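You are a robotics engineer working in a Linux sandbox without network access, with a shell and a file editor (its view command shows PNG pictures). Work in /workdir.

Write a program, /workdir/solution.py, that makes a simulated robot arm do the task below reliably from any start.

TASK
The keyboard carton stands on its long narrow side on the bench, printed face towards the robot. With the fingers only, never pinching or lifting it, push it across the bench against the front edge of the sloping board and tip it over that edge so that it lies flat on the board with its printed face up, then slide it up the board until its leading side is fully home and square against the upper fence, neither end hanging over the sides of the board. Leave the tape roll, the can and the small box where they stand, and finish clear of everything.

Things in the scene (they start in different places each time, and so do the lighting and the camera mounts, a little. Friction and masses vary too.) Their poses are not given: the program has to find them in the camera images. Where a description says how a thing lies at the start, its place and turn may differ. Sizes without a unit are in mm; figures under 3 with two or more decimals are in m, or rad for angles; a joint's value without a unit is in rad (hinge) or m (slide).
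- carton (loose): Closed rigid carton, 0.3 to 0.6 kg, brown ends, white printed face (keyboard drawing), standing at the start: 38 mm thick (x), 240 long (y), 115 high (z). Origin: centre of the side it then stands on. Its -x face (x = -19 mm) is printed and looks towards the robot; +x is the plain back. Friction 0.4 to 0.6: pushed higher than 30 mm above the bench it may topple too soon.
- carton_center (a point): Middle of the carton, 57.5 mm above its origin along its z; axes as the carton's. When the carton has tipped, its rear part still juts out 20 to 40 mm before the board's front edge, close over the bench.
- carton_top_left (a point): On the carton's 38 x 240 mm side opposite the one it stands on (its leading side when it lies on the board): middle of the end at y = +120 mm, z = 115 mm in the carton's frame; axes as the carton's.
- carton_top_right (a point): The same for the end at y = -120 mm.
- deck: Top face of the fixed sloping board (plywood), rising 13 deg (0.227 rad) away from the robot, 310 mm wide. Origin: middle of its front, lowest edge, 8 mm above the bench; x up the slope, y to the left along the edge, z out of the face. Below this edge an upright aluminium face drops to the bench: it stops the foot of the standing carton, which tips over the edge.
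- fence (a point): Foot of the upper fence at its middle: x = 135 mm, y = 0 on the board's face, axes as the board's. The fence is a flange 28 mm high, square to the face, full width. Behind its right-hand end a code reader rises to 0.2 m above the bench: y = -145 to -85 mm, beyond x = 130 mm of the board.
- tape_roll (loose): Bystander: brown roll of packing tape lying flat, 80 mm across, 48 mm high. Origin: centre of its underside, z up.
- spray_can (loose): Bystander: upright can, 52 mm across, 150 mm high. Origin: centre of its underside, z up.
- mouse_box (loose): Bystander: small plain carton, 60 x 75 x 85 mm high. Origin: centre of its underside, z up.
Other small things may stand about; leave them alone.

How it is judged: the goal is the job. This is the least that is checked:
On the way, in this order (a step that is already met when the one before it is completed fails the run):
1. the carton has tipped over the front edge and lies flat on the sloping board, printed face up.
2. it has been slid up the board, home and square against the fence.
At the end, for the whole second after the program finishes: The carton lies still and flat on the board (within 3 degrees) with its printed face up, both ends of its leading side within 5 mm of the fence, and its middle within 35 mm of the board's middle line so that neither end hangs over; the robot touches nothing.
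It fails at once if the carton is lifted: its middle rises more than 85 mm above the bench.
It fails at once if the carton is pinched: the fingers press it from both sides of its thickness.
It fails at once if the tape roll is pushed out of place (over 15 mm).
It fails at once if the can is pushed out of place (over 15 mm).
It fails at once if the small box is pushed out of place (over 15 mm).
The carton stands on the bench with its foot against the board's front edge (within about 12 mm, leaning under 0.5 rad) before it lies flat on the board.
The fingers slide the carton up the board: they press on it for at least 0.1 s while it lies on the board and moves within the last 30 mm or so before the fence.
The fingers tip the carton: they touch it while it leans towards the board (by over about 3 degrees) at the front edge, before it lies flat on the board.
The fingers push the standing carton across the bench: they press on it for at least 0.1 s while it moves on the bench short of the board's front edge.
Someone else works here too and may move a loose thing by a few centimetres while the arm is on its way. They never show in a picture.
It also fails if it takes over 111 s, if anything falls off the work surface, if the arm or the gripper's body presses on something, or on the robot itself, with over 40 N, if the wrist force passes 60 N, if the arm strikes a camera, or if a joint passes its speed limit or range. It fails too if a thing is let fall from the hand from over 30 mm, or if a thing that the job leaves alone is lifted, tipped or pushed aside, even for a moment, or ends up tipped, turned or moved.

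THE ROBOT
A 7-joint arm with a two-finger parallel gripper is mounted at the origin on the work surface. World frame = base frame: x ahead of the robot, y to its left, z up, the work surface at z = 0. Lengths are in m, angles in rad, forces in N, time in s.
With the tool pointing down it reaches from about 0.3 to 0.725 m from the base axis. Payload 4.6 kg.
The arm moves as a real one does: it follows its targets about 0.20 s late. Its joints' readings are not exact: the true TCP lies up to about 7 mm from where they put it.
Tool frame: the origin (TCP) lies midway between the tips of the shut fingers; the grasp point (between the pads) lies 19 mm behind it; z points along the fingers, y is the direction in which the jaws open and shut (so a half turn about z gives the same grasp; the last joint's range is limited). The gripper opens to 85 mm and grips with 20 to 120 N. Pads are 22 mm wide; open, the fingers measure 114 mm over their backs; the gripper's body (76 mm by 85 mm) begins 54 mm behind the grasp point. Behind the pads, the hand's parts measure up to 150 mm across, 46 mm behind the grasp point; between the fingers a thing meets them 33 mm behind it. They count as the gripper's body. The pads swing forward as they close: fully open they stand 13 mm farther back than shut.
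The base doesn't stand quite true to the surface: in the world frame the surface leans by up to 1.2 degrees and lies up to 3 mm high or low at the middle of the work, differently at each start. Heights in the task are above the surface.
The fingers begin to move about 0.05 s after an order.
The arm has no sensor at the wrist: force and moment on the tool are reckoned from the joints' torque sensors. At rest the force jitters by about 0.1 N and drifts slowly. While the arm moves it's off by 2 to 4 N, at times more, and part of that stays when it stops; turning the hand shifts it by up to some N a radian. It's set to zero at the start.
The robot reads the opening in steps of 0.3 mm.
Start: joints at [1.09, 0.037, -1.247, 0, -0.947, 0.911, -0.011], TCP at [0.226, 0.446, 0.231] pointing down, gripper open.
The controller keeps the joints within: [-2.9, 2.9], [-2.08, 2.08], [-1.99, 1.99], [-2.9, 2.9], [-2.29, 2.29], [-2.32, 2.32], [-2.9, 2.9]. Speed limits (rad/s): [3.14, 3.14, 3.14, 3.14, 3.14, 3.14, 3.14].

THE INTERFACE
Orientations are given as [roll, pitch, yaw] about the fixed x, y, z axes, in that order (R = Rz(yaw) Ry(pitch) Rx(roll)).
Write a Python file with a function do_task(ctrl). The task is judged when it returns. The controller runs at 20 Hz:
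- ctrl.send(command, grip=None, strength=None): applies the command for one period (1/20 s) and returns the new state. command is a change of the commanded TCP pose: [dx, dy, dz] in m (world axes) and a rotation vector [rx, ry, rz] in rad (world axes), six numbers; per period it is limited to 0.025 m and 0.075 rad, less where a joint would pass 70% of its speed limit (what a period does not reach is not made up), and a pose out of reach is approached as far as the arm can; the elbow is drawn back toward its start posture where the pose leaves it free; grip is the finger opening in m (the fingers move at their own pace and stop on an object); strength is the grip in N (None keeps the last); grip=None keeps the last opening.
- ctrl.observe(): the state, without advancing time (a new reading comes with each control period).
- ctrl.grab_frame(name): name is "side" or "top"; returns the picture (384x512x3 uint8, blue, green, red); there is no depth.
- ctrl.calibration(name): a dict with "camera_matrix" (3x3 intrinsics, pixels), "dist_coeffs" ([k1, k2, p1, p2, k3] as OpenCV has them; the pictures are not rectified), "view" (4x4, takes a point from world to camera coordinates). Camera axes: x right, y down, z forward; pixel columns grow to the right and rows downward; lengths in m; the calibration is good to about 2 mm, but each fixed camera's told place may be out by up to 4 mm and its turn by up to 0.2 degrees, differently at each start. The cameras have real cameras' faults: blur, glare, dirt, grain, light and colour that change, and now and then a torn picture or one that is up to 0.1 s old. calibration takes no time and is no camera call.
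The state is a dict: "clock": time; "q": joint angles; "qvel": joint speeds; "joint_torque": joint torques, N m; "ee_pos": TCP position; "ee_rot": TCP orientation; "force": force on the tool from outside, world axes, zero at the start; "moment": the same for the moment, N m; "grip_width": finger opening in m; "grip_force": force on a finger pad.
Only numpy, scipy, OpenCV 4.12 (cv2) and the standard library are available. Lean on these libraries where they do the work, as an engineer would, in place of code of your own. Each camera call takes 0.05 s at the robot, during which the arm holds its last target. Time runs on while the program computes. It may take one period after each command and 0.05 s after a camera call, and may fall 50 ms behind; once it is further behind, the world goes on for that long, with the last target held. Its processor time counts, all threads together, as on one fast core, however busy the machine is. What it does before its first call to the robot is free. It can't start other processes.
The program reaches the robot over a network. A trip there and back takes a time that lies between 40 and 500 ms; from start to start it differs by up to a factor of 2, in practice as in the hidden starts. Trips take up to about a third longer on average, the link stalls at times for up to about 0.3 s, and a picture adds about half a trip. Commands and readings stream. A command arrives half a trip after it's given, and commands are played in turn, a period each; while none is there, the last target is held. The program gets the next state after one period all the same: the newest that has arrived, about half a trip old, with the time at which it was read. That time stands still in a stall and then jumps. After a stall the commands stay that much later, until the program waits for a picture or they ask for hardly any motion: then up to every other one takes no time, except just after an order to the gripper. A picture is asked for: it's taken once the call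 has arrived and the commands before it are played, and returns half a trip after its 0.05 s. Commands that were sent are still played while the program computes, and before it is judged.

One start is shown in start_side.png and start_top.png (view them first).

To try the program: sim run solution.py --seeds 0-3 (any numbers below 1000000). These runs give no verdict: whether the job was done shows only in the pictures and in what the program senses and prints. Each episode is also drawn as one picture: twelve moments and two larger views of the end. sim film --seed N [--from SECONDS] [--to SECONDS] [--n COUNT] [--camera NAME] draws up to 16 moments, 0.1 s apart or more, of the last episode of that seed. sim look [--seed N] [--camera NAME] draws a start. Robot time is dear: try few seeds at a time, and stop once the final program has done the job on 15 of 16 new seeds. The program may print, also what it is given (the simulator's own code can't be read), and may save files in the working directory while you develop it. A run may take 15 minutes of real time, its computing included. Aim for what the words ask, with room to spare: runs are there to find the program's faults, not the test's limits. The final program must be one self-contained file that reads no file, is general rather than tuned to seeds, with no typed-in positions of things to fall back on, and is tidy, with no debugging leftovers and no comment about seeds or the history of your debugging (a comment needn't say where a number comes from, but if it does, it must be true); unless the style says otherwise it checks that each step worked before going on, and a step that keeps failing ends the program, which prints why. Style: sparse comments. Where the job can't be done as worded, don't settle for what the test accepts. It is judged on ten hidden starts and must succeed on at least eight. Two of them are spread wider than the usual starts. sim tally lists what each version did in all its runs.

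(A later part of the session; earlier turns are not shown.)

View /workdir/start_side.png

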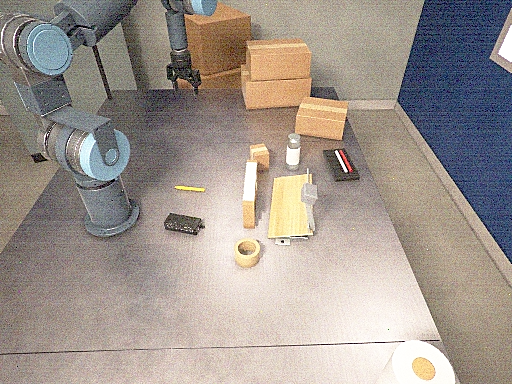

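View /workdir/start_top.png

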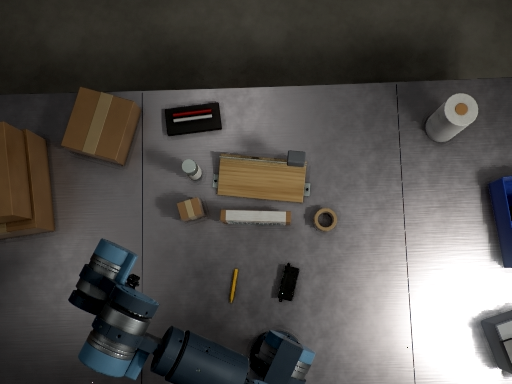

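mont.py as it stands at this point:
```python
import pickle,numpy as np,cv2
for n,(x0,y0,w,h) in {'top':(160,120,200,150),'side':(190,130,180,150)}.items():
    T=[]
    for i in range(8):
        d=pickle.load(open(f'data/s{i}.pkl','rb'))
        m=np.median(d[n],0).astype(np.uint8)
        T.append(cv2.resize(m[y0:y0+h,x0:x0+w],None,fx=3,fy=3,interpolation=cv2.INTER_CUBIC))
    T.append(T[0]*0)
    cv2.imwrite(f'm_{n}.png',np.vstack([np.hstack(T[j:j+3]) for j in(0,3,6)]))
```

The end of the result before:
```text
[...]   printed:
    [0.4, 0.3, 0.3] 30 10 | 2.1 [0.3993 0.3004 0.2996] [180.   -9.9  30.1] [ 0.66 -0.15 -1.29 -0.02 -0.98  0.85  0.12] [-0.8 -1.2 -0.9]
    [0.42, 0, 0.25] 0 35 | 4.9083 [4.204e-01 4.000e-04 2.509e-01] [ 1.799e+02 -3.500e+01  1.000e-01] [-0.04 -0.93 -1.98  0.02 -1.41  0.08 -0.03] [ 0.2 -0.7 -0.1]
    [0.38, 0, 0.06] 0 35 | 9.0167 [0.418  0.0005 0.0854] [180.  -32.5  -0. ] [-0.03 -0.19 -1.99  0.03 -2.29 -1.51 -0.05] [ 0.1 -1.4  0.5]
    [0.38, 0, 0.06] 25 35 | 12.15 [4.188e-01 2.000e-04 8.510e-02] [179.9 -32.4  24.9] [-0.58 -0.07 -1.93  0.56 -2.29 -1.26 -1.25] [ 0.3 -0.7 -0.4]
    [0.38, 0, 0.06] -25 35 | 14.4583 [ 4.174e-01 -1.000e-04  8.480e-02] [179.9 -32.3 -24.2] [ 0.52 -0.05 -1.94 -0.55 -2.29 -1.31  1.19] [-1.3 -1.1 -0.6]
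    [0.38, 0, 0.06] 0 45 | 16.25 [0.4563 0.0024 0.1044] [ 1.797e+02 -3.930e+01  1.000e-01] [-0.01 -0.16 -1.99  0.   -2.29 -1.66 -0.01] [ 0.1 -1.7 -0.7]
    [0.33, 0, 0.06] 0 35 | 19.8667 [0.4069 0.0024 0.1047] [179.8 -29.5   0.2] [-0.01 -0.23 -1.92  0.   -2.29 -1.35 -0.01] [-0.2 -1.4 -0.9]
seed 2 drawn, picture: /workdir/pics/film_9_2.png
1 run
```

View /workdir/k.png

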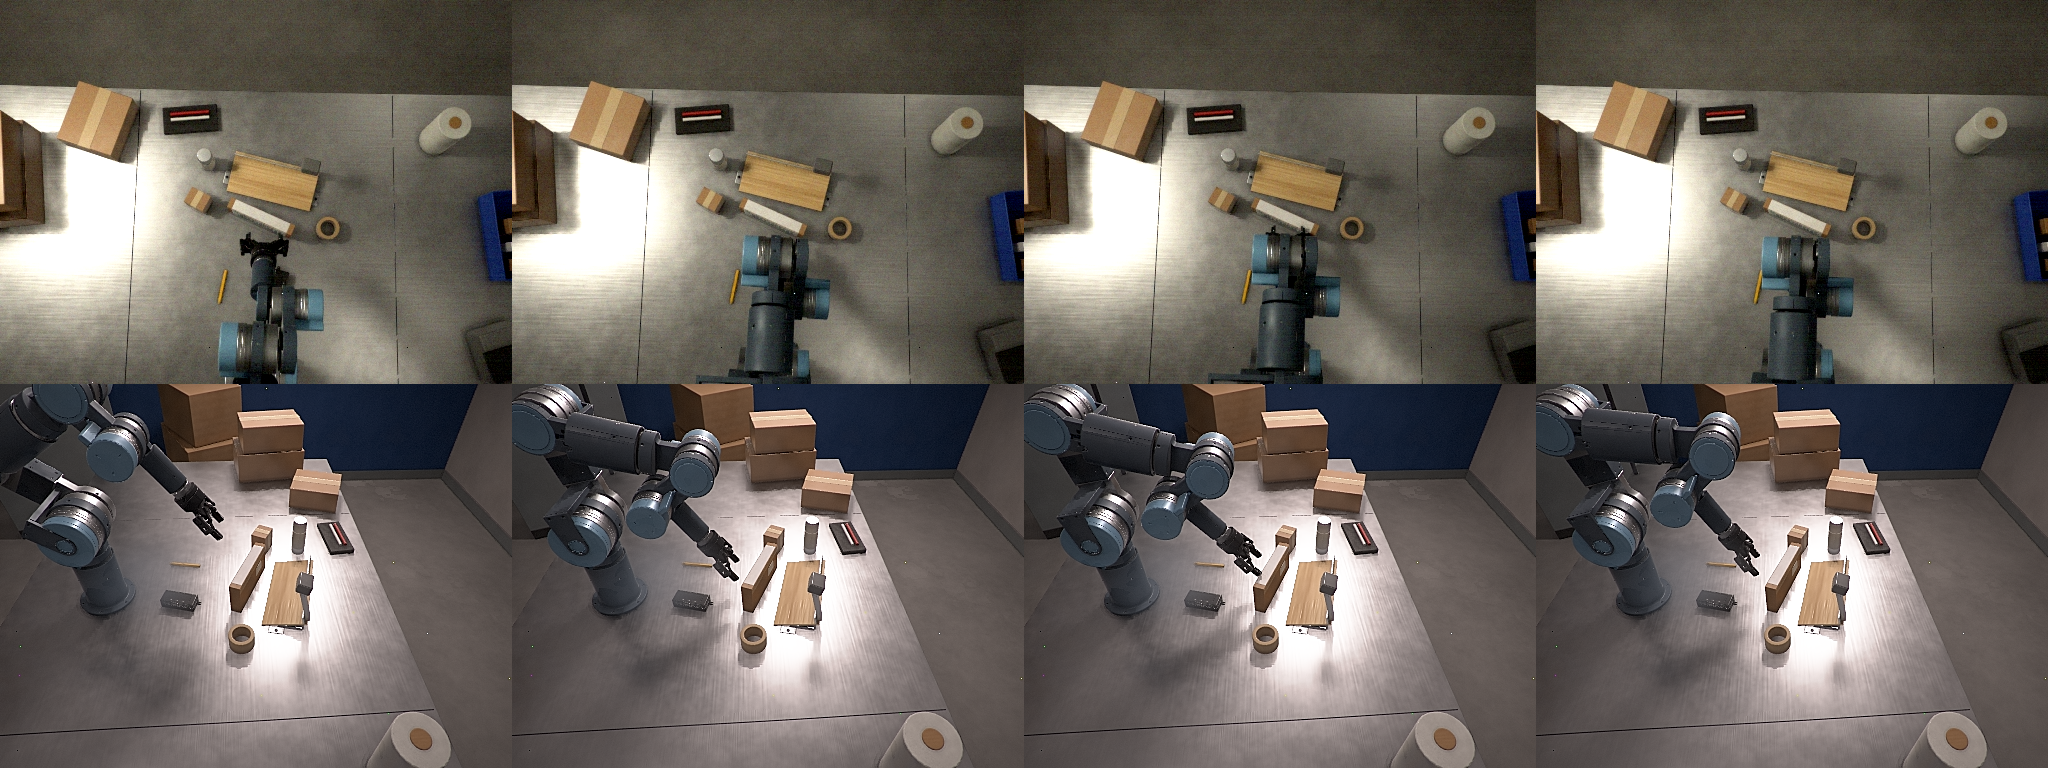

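```bash
cd /workdir; cat > fit.py <<'E'
import pickle,numpy as np,itertools
from scipy.spatial.transform import Rotation as Ro
from scipy.optimize import least_squares
L=pickle.load(open('data/kin.pkl','rb'))[::3]
Q=np.array([s['q'] for s in L]);P=np.array([s['ee_pos'] for s in L]);R=Ro.from_euler('xyz',[s['ee_rot'] for s in L])
ax=np.eye(3)[[2,1,1,2,1,1,2]]
res=[]
for sg in itertools.product([1,-1],repeat=7):
    r=Ro.identity(len(Q))
    for j in range(7): r=r*Ro.from_rotvec(np.outer(Q[:,j]*sg[j],ax[j]))
    e=r.inv()*R; res.append(((e*e.mean().inv()).magnitude().mean(),sg,e.mean().as_euler('xyz')))
res.sort(key=lambda x:x[0]);print(res[:3])
sg=res[0][1]; r=Ro.identity(len(Q)); A=[]
for j in range(7):
    r=r*Ro.from_rotvec(np.outer(Q[:,j]*sg[j],ax[j])); A.append(r.as_matrix())
A=np.concatenate(A,2).reshape(-1,21)
x=np.linalg.lstsq(A,P.ravel(),rcond=1e-6)[0];print(x.reshape(7,3).round(4),np.abs(A@x-P.ravel()).max())
E
python3 fit.py
```

View /workdir/pics/film_9_2.png

```text
[(np.float64(4.366331629073374e-16), (1, 1, -1, 1, -1, 1, 1), array([-2.22044605e-16,  0.00000000e+00, -3.14155876e+00])), (np.float64(0.3223710693202938), (1, -1, 1, 1, 1, -1, 1), array([-0.01230852,  0.96931942,  3.13514547])), (np.float64(0.3657225585865657), (1, 1, -1, -1, -1, 1, 1), array([-0.00985221,  0.1666875 , -3.1378387 ]))]
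[[ 0.      0.0043  0.2953]
 [-0.      0.0043  0.2773]
 [-0.      0.0043  0.1979]
 [ 0.     -0.0024  0.1979]
 [ 0.     -0.0024  0.1393]
 [ 0.     -0.0024  0.1839]
 [ 0.      0.      0.1839]] 6.661338147750939e-16
```

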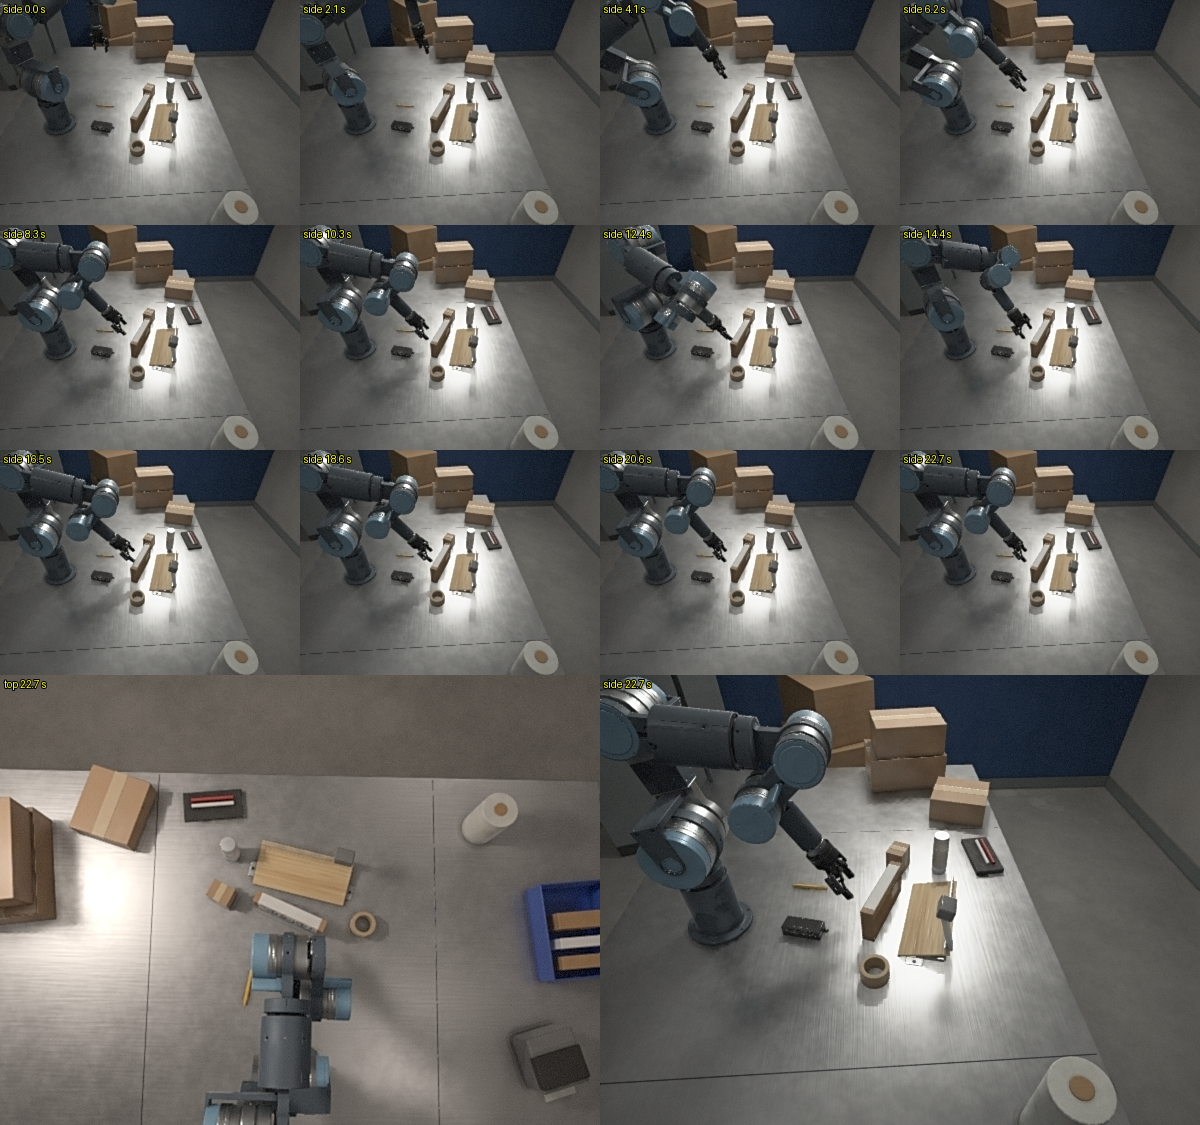

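```bash
cd /workdir; cat > vis.py <<'E'
"""Push the standing carton to the sloping board, tip it over the edge and slide it home."""
import cv2
import numpy as np
from scipy.spatial.transform import Rotation

THICK, LENGTH, HEIGHT = 0.038, 0.240, 0.115
BROWN_END = 0.016
SLOPE, EDGE_Z, BOARD_WIDTH, FENCE_X = 0.227, 0.008, 0.310, 0.135
CAMERAS = ("top", "side")


class Failure(Exception):
    pass


# A pose is (x, y, yaw) on the bench.
def to_world(pose, point):
    return Rotation.from_euler("z", pose[2]).apply(point) + [pose[0], pose[1], 0]


def to_local(pose, point):
    return Rotation.from_euler("z", -pose[2]).apply(np.subtract(point, [pose[0], pose[1], 0]))


def relative(pose, base):
    return np.r_[to_local(base, [pose[0], pose[1], 0])[:2], pose[2] - base[2]]


def on_slope(point):
    """From the axes of the board's face to level axes on the bench below its front edge."""
    return Rotation.from_euler("y", -SLOPE).apply(point) + [0, 0, EDGE_Z]


# ---------------------------------------------------------------- vision

class Outline:
    """Edges of a flat face as (start, end, warm); a warm edge is browner on its left."""
    SAMPLES = 6

    def __init__(self, edges, place):
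        self.start, self.end, self.warm = (np.array(column) for column in zip(*edges))
        self.place = place

    def probes(self, gap):
        """Points to the left and to the right of each edge."""
        along = self.end - self.start
        left = along[:, ::-1] * [-1, 1] / np.linalg.norm(along, axis=1, keepdims=True)
        share = np.linspace(0.12, 0.88, self.SAMPLES)[:, None, None]
        flat = np.reshape([self.start + share * along + side * gap * left for side in (1, -1)], (-1, 2))
        return self.place(np.c_[flat, np.zeros(len(flat))])


def split_edge(start, end, warm, parts):
    knots = np.linspace(start, end, parts + 1)
    return [(a, b, warm) for a, b in zip(knots, knots[1:])]


def board_outline():
    y = BOARD_WIDTH / 2
    edges = (split_edge((0, y), (0, -y), True, 6)
             + split_edge((0, -y), (FENCE_X, -y), True, 3)
             + split_edge((FENCE_X, y), (0, y), True, 3))
    return Outline(edges, on_slope)


def carton_outline(depth, place):
    """The carton's upper face: white between two brown ends."""
    x, y, white = depth / 2, LENGTH / 2, LENGTH / 2 - BROWN_END
    edges = []
    for s in (1, -1):
        edges += split_edge((s * x, -white), (s * x, white), False, 3)
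        edges += [((s * x, s * y), (-s * x, s * y), True),
                  ((-s * x, s * white), (s * x, s * white), True),
                  ((s * x, s * white), (s * x, s * y), True)]
    return Outline(edges, place)


class Camera:
    def __init__(self, ctrl, name):
        self.ctrl, self.name = ctrl, name
        calibration = ctrl.calibration(name)
        self.matrix = np.array(calibration["camera_matrix"], float)
        self.distortion = np.array(calibration["dist_coeffs"], float)
        self.projection = self.matrix @ np.array(calibration["view"], float)[:3]
        self.features = None

    def shoot(self, count):
        frames = [self.ctrl.grab_frame(self.name) for _ in range(count)]
        image = cv2.undistort(np.median(frames, axis=0).astype(np.float32), self.matrix, self.distortion)
        blue, green, red = cv2.split(np.log(cv2.GaussianBlur(image, (0, 0), 0.6) + 25))
        warmth = 0.7 * red + 0.3 * green - blue
        self.features = cv2.merge([warmth / 0.25, (red + green + blue) / 1.5])

    def shift_world(self, offset):
        self.projection[:, 3] += self.projection[:, :2] @ offset

    def score(self, outline, poses, gap):
        """How well the picture shows the outline at each pose, at most 1."""
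        probes = outline.probes(gap)
        probes = np.c_[probes, np.ones(len(probes))].T.astype(np.float32)
        frames = np.tile(np.eye(4), (len(poses), 1, 1))
        frames[:, :3, :3] = Rotation.from_euler("z", poses[:, 2:]).as_matrix()
        frames[:, :2, 3] = poses[:, :2]
        u, v, w = (self.projection @ frames).astype(np.float32).transpose(1, 0, 2) @ probes
        seen = cv2.remap(self.features, u / w, v / w, cv2.INTER_LINEAR, borderMode=cv2.BORDER_REPLICATE)
        seen = seen.reshape(len(poses), 2, Outline.SAMPLES, -1, 2)
        step = np.tanh(seen[:, 0] - seen[:, 1]).mean(axis=1)
        contrast = np.abs(step).max(axis=2)
        return np.where(outline.warm, 0.8 * step[..., 0] + 0.2 * contrast, 0.5 * contrast).mean(axis=1)


def pose_grid(centre, reach, step):
    axes = [c + s * np.arange(-round(r / s), round(r / s) + 1) for c, r, s in zip(centre, reach, step)]
    return np.stack(np.meshgrid(*axes), axis=-1).reshape(-1, 3)


def fit(cameras, outline, centre, reach):
    """Coarse-to-fine search for the outline; returns the pose and its score."""
    def rate(poses, gap):
        batches = np.array_split(poses, len(poses) // 2000 + 1)
        return np.concatenate([np.mean([c.score(outline, b, gap) for c in cameras], axis=0) for b in batches])

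    step = np.array([0.008, 0.008, 0.06])
    coarse = pose_grid(centre, reach, step)
    results = []
    for pose in coarse[np.argsort(-rate(coarse, 0.008))[:8]]:
        for shrink, gap in ((2, 0.005), (5, 0.004), (15, 0.004)):
            poses = pose_grid(pose, 2 * step / shrink, step / shrink)
            scores = rate(poses, gap)
            pose = poses[scores.argmax()]
        results.append((pose, scores.max()))
    return max(results, key=lambda result: result[1])
E
cat > tv.py <<'E'
from vis import *
import pickle,time
np.set_printoptions(precision=1,suppress=True)
class C:
    def __init__(s,d): s.d=d; s.i=0
    def calibration(s,n): return s.d['cal'][n]
    def grab_frame(s,n): s.i+=1; return s.d[n][s.i%5]
U=np.array([1e3,1e3,57.3]);T=[]
def draw(c,im,items,k=4):
    im=cv2.undistort(im,c.matrix,c.distortion); p=c.projection@np.r_[items[0][1][:2],.04,1]; x0,y0=(p[:2]/p[2]-[60,50]).astype(int)
    im=cv2.resize(im[y0:y0+100,x0:x0+120],None,fx=k,fy=k,interpolation=cv2.INTER_CUBIC)
    for o,pose in items:
        P=to_world(pose,o.probes(0)); p=np.c_[P,np.ones(len(P))]@c.projection.T
        for q in (p[:,:2]/p[:,2:]-[x0,y0]+.5)*k-.5: cv2.circle(im,tuple(np.round(q).astype(int)),1,(0,0,255),-1)
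    return im
if __name__=='__main__':
  for i in range(8):
    d=pickle.load(open(f'data/s{i}.pkl','rb'));cams=[Camera(C(d),n) for n in CAMERAS]
    for c in cams:c.shoot(3)
    t=time.process_time();B=board_outline()
    b,sc=fit(cams,B,(.55,0,0),(.2,.25,.7)); e=[fit([c],B,b,(.016,.016,.06)) for c in cams]
    b=np.mean([x[0] for x in e],0)
    for c,x in zip(cams,e): c.shift_world((x[0]-b)[:2])
    S=carton_outline(THICK,lambda p:p+[0,0,HEIGHT])
    k,ks=fit(cams,S,np.r_[to_world(b,[-.1,0,0])[:2],b[2]],(.1,.12,.6)); ke=[fit([c],S,k,(.05,.05,.3)) for c in cams]
    print(i,b*U,(e[0][0]-e[1][0])*U,'%.2f %.2f'%(e[0][1],e[1][1]),'| carton',k*U,relative(k,b)*U,(ke[0][0]-ke[1][0])*U,'%.2f %.2f %.2f t%.1f'%(ks,ke[0][1],ke[1][1],time.process_time()-t))
    T+=[draw(c,d[c.name][0],[(B,b),(S,k)]) for c in cams]
  cv2.imwrite('o.png',np.vstack([np.hstack(T[j:j+4]) for j in range(0,16,4)]))
E
python3 tv.py
```

View /workdir/o.png

```text
0 [498.5 -12.9 -15.5] [ 5.9  7.2 -0.5] 0.60 0.47 | carton [436.3  19.3  -9.7] [-68.6  14.5   5.7] [-2.7 -9.1 -2.3] 0.35 0.51 0.34 t1.6
1 [523.3  41.6  14.7] [-10.1  20.3  -0.7] 0.73 0.52 | carton [452.7  20.8  11. ] [-73.6  -2.2  -3.7] [  3.7 -14.1  -1.1] 0.34 0.51 0.32 t1.8
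2 [564.3 -13.3 -12.9] [-5.6 -0.5 -0.7] 0.72 0.69 | carton [496.4  13.1 -24.3] [-72.   10.5 -11.3] [ 2.1 -4.5 -3.1] 0.42 0.58 0.31 t1.6
3 [513.5  10.9   3.1] [-2.1  6.9 -0.7] 0.72 0.58 | carton [431.5   7.4  -6.1] [-82.1   0.9  -9.2] [-2.9 -8.5 -0.2] 0.44 0.58 0.37 t1.6
4 [594.3   0.  -13.6] [ 7.5 17.1 -0.7] 0.48 0.53 | carton [529.1  10.  -22.3] [-65.7  -5.7  -8.7] [ -5.3 -13.6   1.4] 0.39 0.49 0.46 t1.6
5 [590.9  67.2  -6.9] [ 4.   8.5 -0.9] 0.71 0.38 | carton [511.7  71.2 -17. ] [-79.2  -5.5 -10.1] [ -6.1 -13.9  -2.8] 0.32 0.52 0.31 t1.6
6 [581.5  16.5  -4. ] [-3.2  2.1 -0.2] 0.78 0.56 | carton [516.6  26.5  -7.7] [-65.4   5.4  -3.7] [ -3.5 -10.7   2.8] 0.40 0.54 0.35 t1.7
7 [510.5  77.2  -8.5] [ 7.5  2.4 -0.6] 0.72 0.43 | carton [438.6 101.1  -2.6] [-74.7  13.    6. ] [ -7.5 -10.1  -1.7] 0.35 0.56 0.34 t1.7
```

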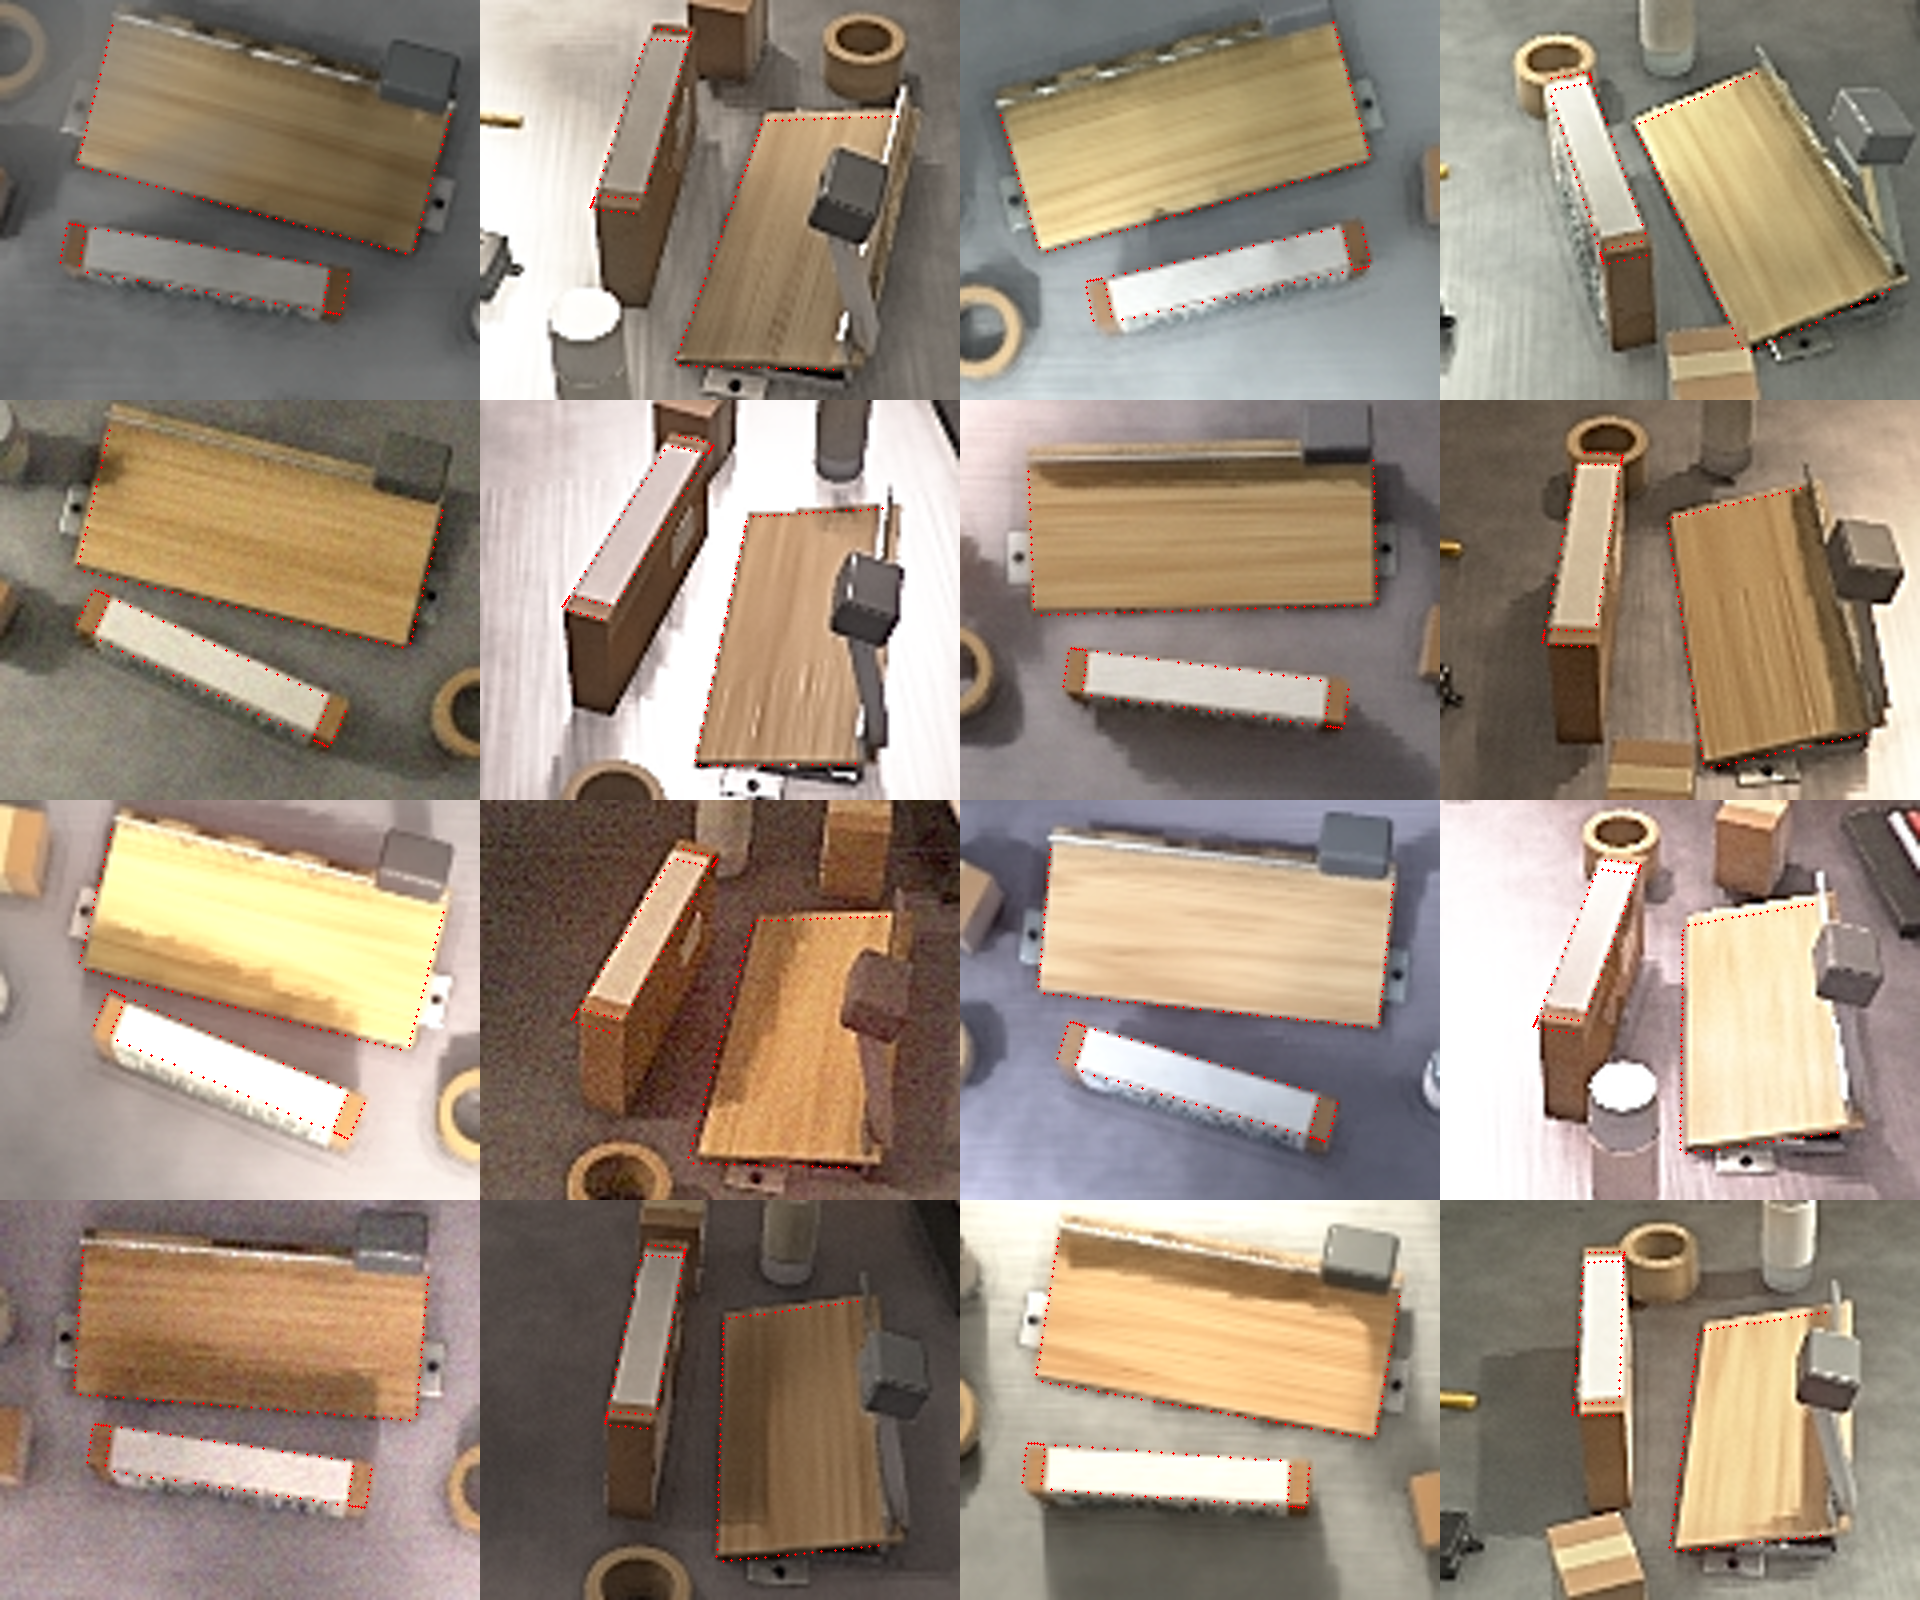

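```bash
cd /workdir; python3 - <<'E'
s=open('vis.py').read()
a=s.index('class Outline');b=s.index('class Camera')
s=s[:a]+'''class Outline:
    """Per camera, the edges of a face as (start, end, warm); a warm edge is browner on its left."""
    SAMPLES = 6

    def __init__(self, place, **edges):
        self.place = place
        self.edges = {name: [np.array(column) for column in zip(*rows)] for name, rows in edges.items()}

    def probes(self, name, gap):
        """Points to the left and to the right of each edge, and which edges are warm."""
        start, end, warm = self.edges[name]
        along = end - start
        left = np.cross([0, 0, 1], along) / np.linalg.norm(along, axis=1, keepdims=True)
        share = np.linspace(0.12, 0.88, self.SAMPLES)[:, None, None]
        points = [start + share * along + side * gap * left for side in (1, -1)]
        return self.place(np.reshape(points, (-1, 3))), warm


def split_edge(start, end, warm, parts):
    knots = np.linspace(start, end, parts + 1)
    return [(a, b, warm) for a, b in zip(knots, knots[1:])]


def board_outline():
    y = BOARD_WIDTH / 2
    shared = split_edge((0, y, 0), (0, -y, 0), True, 8) + split_edge((FENCE_X, y, 0), (0, y, 0), True, 3)

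    def right(z):
        return split_edge((0, -y, z), (FENCE_X, -y, z), True, 3)

    return Outline(on_slope, top=shared + right(0), side=shared + right(-PLYWOOD))


def carton_outline(depth, place):
    """The carton's upper face: a white panel between two brown ends."""
    x, y, white = depth / 2, LENGTH / 2, LENGTH / 2 - BROWN_END
    panel, ends = [], []
    for s in (1, -1):
        panel += split_edge((s * x, -white, 0), (s * x, white, 0), False, 4)
        panel += split_edge((-s * x, s * white, 0), (s * x, s * white, 0), True, 2)
        ends += split_edge((s * x, s * y, 0), (-s * x, s * y, 0), True, 2)
    ends += [((x, white, 0), (x, y, 0), True), ((x, -y, 0), (x, -white, 0), True)]
    return Outline(place, top=panel + ends, side=panel)


'''+s[b:]
s=s.replace("probes = outline.probes(gap)","probes, warm = outline.probes(self.name, gap)").replace("outline.warm","warm").replace("BROWN_END = 0.016","BROWN_END, PLYWOOD = 0.016, 0.008")
open('vis.py','w').write(s)
E
sed -i 's/o.probes(0)/o.probes(c.name,0)[0]/' tv.py; for w in 0.016 0.020 0.018; do sed -i "s/^BROWN_END, PLYWOOD = [0-9.]*/BROWN_END, PLYWOOD = $w/" vis.py; rm -rf __pycache__; echo $w; python3 tv.py; done
```

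```text
0.016
0 [499.2 -10.4 -15.5] [ 4.5  1.6 -0.5] 0.60 0.49 | carton [436.4  21.9 -10. ] [-69.1  14.4   5.5] [-0.5 -4.  -0.5] 0.44 0.54 0.38 t1.7
1 [521.7  44.7  14.9] [-6.9 13.1 -1.1] 0.74 0.52 | carton [450.7  25.4  12.3] [-73.6  -0.4  -2.6] [ 0.5 -4.3 -0.2] 0.45 0.55 0.39 t1.7
2 [565.2 -10.5 -13.3] [-7.5 -5.6  0. ] 0.73 0.76 | carton [496.4  14.1 -23.4] [-72.6   8.1 -10.1] [ 6.4  1.1 -1.8] 0.47 0.62 0.41 t1.6
3 [513.3  14.4   3.1] [-1.9  0.  -0.7] 0.72 0.58 | carton [432.9   8.5  -5.3] [-80.6  -1.6  -8.4] [-0.5  4.8  0.2] 0.52 0.61 0.49 t1.6
4 [594.9   3.1 -13.8] [ 6.1 11.5 -0.8] 0.50 0.49 | carton [528.2  14.4 -20.9] [-67.5  -4.9  -7.1] [-4.5 -9.1 -0.7] 0.45 0.55 0.54 t1.6
5 [591.1  70.1  -6.9] [ 3.2  2.1 -0.5] 0.72 0.43 | carton [512.9  76.  -17.4] [-78.4  -3.6 -10.5] [-3.5 -7.2 -0.9] 0.42 0.57 0.38 t1.6
6 [581.9  19.9  -3.8] [-2.9 -4.  -0.2] 0.78 0.57 | carton [517.6  29.9  -8.1] [-64.8   5.8  -4.4] [-1.6 -4.   0.5] 0.52 0.59 0.49 t1.7
7 [510.8  79.5  -8.7] [ 6.9 -2.1 -0.3] 0.72 0.47 | carton [439.9 103.   -1.5] [-73.6  12.6   7.1] [-5.3 -4.5 -0.7] 0.50 0.60 0.49 t1.6
0.020
0 [499.2 -10.4 -15.5] [ 4.5  1.6 -0.5] 0.60 0.49 | carton [436.4  20.8 -10.1] [-68.8  13.3   5.4] [ 0.  -2.7 -0.7] 0.41 0.51 0.32 t1.6
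1 [521.7  44.7  14.9] [-6.9 13.1 -1.1] 0.74 0.52 | carton [451.2  24.6  12.5] [-73.3  -1.3  -2.4] [ 1.1 -4.  -0.9] 0.42 0.52 0.35 t1.7
2 [565.2 -10.5 -13.3] [-7.5 -5.6  0. ] 0.73 0.76 | carton [496.9  15.4 -23.8] [-72.4   9.5 -10.5] [ 6.9  1.3 -1.7] 0.43 0.58 0.34 t1.6
3 [513.3  14.4   3.1] [-1.9  0.  -0.7] 0.72 0.58 | carton [432.9   8.5  -5.2] [-80.6  -1.6  -8.3] [-0.5  4.3 -0.5] 0.50 0.58 0.47 t1.6
4 [594.9   3.1 -13.8] [ 6.1 11.5 -0.8] 0.50 0.49 | carton [528.8  15.5 -21.4] [-67.2  -3.8  -7.6] [-4.5 -9.1  0. ] 0.44 0.52 0.54 t1.7
5 [591.1  70.1  -6.9] [ 3.2  2.1 -0.5] 0.72 0.43 | carton [512.3  75.2 -17.2] [-78.8  -4.4 -10.3] [ -5.1 -12.8  -1.1] 0.41 0.53 0.30 t1.6
6 [581.9  19.9  -3.8] [-2.9 -4.  -0.2] 0.78 0.57 | carton [517.6  29.4  -8. ] [-64.8   5.3  -4.2] [-1.6 -2.9  0.7] 0.50 0.56 0.45 t1.7
7 [510.8  79.5  -8.7] [ 6.9 -2.1 -0.3] 0.72 0.47 | carton [439.9 102.   -1.5] [-73.4  11.6   7.1] [-4.8  0.  -0.5] 0.47 0.57 0.42 t1.6
0.018
0 [499.2 -10.4 -15.5] [ 4.5  1.6 -0.5] 0.60 0.49 | carton [436.4  21.3 -10.1] [-69.   13.8   5.4] [-0.5 -4.  -0.5] 0.43 0.53 0.35 t1.6
1 [521.7  44.7  14.9] [-6.9 13.1 -1.1] 0.74 0.52 | carton [450.7  24.8  12.6] [-73.8  -0.9  -2.3] [ 0.5 -4.5 -0.7] 0.44 0.54 0.38 t1.6
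2 [565.2 -10.5 -13.3] [-7.5 -5.6  0. ] 0.73 0.76 | carton [496.9  14.1 -23.6] [-72.1   8.2 -10.3] [ 6.9  0.5 -1.6] 0.46 0.61 0.38 t1.6
3 [513.3  14.4   3.1] [-1.9  0.  -0.7] 0.72 0.58 | carton [432.9   7.9  -5.2] [-80.6  -2.1  -8.3] [-0.5  4.3  0.2] 0.53 0.60 0.50 t1.6
4 [594.9   3.1 -13.8] [ 6.1 11.5 -0.8] 0.50 0.49 | carton [528.8  15.5 -21.1] [-67.2  -3.8  -7.3] [-4.5 -8.5 -0.2] 0.44 0.55 0.55 t1.6
5 [591.1  70.1  -6.9] [ 3.2  2.1 -0.5] 0.72 0.43 | carton [512.9  75.7 -17.4] [-78.3  -3.8 -10.5] [-3.5 -6.7 -0.9] 0.42 0.56 0.34 t1.6
6 [581.9  19.9  -3.8] [-2.9 -4.  -0.2] 0.78 0.57 | carton [517.6  29.4  -8.3] [-64.8   5.3  -4.5] [-1.6 -4.   0.5] 0.52 0.59 0.48 t1.6
7 [510.8  79.5  -8.7] [ 6.9 -2.1 -0.3] 0.72 0.47 | carton [439.9 102.5  -1.5] [-73.5  12.1   7.1] [-4.8 -3.5 -0.5] 0.49 0.59 0.46 t1.6
```

```bash
cd /workdir; sed -i "s/^BROWN_END, PLYWOOD = [0-9.]*/BROWN_END, PLYWOOD = 0.015/" vis.py
cat > arm.py <<'E'


# ---------------------------------------------------------------- arm

OPENING, TIP_SETBACK, PAD_WIDTH = 0.060, 0.005, 0.022
SHOULDER, WRIST_TO_TCP, MIN_FOLD = np.array([0, 0, 0.295]), 0.368, 0.255
PERIOD = 0.05
TILT = np.radians(33)


def hand_pose(tip, yaw, tilt):
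    """TCP pose that puts the fingertips' leading edge at tip, tilted as far as the arm can fold."""
    tilts = np.linspace(tilt, min(tilt, 0), 400)
    rots = Rotation.from_euler("xyz", np.c_[np.full(400, np.pi), -tilts, np.full(400, yaw)])
    tcps = tip - rots.apply([PAD_WIDTH / 2, 0, -TIP_SETBACK])
    reachable = np.linalg.norm(tcps - rots.apply([0, 0, WRIST_TO_TCP]) - SHOULDER, axis=1) >= MIN_FOLD
    best = reachable.argmax() if reachable.any() else -1
    return tcps[best], rots[best]


class Arm:
    def __init__(self, ctrl):
        self.ctrl = ctrl
        self.state = ctrl.send(np.zeros(6), grip=OPENING)
        self.pos, self.rot = self.measured()
        self.tip, self.yaw, self.tilt = self.measured_tip(), self.state["ee_rot"][2], 0.0

    def measured(self):
        return np.array(self.state["ee_pos"]), Rotation.from_euler("xyz", self.state["ee_rot"])

    def measured_tip(self, edge=1):
        pos, rot = self.measured()
        return pos + rot.apply([edge * PAD_WIDTH / 2, 0, -TIP_SETBACK])

    def step(self, tip, yaw, tilt):
        pos, rot = hand_pose(tip, yaw, tilt)
        shift, turn = pos - self.pos, (rot * self.rot.inv()).as_rotvec()
        self.state = self.ctrl.send(np.r_[shift, turn])
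        self.pos, self.rot, self.tip, self.yaw, self.tilt = pos, rot, tip, yaw, tilt

    def hold(self, periods):
        """Stand still and return the mean force."""
        forces = []
        for _ in range(periods):
            self.state = self.ctrl.send(np.zeros(6))
            forces.append(self.state["force"])
        return np.mean(forces, axis=0)

    def settle(self):
        for _ in range(30):
            self.hold(1)
            if np.linalg.norm(self.measured()[0] - self.pos) < 0.001:
                return
        print('unsettled', (self.measured()[0] - self.pos)*1e3, self.state['q'])

    def glide(self, tip, speed, yaw=None, tilt=None, limit=15.0, rest=None):
        """Move in a line; if the force against it passes the limit, stop there and return True."""
        start = np.r_[self.tip, self.yaw, self.tilt]
        change = np.r_[tip, self.yaw if yaw is None else yaw, self.tilt if tilt is None else tilt] - start
        distance = np.linalg.norm(change[:3])
        direction = change[:3] / max(distance, 1e-6)
        rest = np.array(self.state["force"]) if rest is None else rest
        periods = int(max(distance / speed, np.linalg.norm(change[3:]) / 0.6) / PERIOD) + 1
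        profile = np.cumsum(np.convolve(np.ones(periods), np.ones(1 + int(speed / 0.025))))
        for share in profile / profile[-1]:
            now = start + share * change
            self.step(now[:3], now[3], now[4])
            if (rest - self.state["force"]) @ direction > limit:
                self.step(self.tip + direction * ((self.measured_tip() - self.tip) @ direction), self.yaw, self.tilt)
                return True
        return False
E
cat > exp.py <<'E'

def do_task(ctrl):
    import pickle
    np.set_printoptions(precision=2,suppress=True,linewidth=200);U=np.array([1e3,1e3,57.3])
    log=[];ims=[]
    class W:
        def __getattr__(s,n): return getattr(ctrl,n)
        def send(s,c,**k):
            r=ctrl.send(c,**k);log.append((np.array(c),r));return r
    w=W()
    cams=[Camera(w,n) for n in CAMERAS];arm=Arm(w)
    for c in cams:c.shoot(3)
    B=board_outline();b,_=fit(cams,B,(.55,0,0),(.2,.25,.7))
    S=carton_outline(THICK,lambda p:p+[0,0,HEIGHT])
    k,_=fit(cams,S,np.r_[to_world(b,[-.1,0,0])[:2],b[2]],(.1,.12,.6));r=relative(k,b);print(b*U,r*U)
    def rep(n,pic=False):
        print(n,arm.state['clock'],to_local(b,arm.measured_tip())*1e3,np.degrees(arm.state['ee_rot']),arm.state['force'],arm.state['q'])
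        if pic: ims.append([ctrl.grab_frame(n) for n in CAMERAS])
    arm.glide(to_world(k,[-.07,0,.22]),.25,k[2],.3)
    arm.glide(to_world(k,[-.06,0,.03]),.1,tilt=TILT);arm.settle();rep('low')
    print(arm.glide(to_world(k,[-.06,0,-.012]),.006,limit=5,rest=arm.hold(4)));z=arm.measured_tip(-1)[2];rep('touch');print(z)
    arm.glide(to_world(k,[-.06,0,z+.018]),.03)
    arm.glide(to_world(k,[-.022,0,z+.018]),.03);arm.settle();rep('pre',1)
    f=arm.hold(4)
    arm.glide(to_world(b,[-.052,0,z+.018]),.02,b[2]);rep('near')
    print(arm.glide(to_world(b,[-.022,0,z+.018]),.005,limit=9,rest=f));e=to_local(b,arm.measured_tip())[0];rep('edge',1)
    arm.glide(to_world(b,[e-.012,0,z+.018]),.04);arm.glide(to_world(b,[e-.012,0,z+.095]),.08);arm.settle();rep('up',1)
    arm.glide(to_world(b,[e,0,z+.095]),.02)
    for a in np.linspace(0,.55,8)[1:]:
        arm.glide(to_world(b,np.array([e+THICK,0,z+EDGE_Z])+Rotation.from_euler('y',a).apply([-THICK,0,.087])),.02)
    arm.settle();rep('tipped',1)
    arm.glide(to_world(b,[e-.04,0,.17]),.1);arm.settle();rep('look',1)
    o=np.array([e+THICK,0,z])
    arm.glide(to_world(b,o+[-.07,0,.02]),.1);arm.settle();f=arm.hold(4)
    arm.glide(to_world(b,o+on_slope([-.035,0,.02])),.025)
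    arm.glide(to_world(b,o+on_slope([.012,0,.02])),.025);rep('nearhome')
    print(arm.glide(to_world(b,o+on_slope([.032,0,.02])),.004,limit=14,rest=f));rep('home',1);print((o+on_slope([.02,0,.02]))*1e3)
    arm.glide(to_world(b,o+on_slope([-.01,0,.025])),.05);arm.glide(to_world(b,[e-.04,0,.17]),.1);arm.settle();rep('end',1)
    pickle.dump((log,ims),open('data/exp.pkl','wb'))
    cv2.imwrite('k.png',np.vstack([np.hstack([cv2.resize(i[j][120:280,180:340],None,fx=3,fy=3,interpolation=cv2.INTER_CUBIC) for i in (ims+ims[-1:])[h:h+4]]) for h in(0,4) for j in(0,1)]))
E
cat vis.py arm.py exp.py > e1.py; sim run e1.py --seeds 3; python3 -c "import matplotlib"
```

View /workdir/k.png

```text
seed 3: stopped at 15.57 s: the force at the wrist passed 60 N (15.57 s, 0.35 s of it while the program computed)
  peaks (forces smoothed over 0.04 s; joint_speed as a share of its limit): {'wrist_N': 60.12, 'joint_speed': 0.59}
  printed:
    [512.4   14.4    2.75] [-79.54  -2.05  -8.14]
    low 8.8167 [-139.1     6.41   30.91] [179.97 -19.46  -5.38] [-0.44 -0.53 -1.02] [ 0.13 -0.17 -1.99 -0.09 -2.05 -1.06  0.26]
    True
    touch 15.2667 [-138.84    6.48   -3.76] [179.99 -18.14  -5.38] [-4.91 -1.62 14.01] [ 0.12 -0.01 -1.98 -0.09 -2.1  -1.23  0.26]
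    -0.010612412012629706
seed 3 drawn, picture: /workdir/pics/film_10_3.png
1 run
Traceback (most recent call last):
  File "<string>", line 1, in <module>
    import matplotlib
ModuleNotFoundError: No module named 'matplotlib'
```

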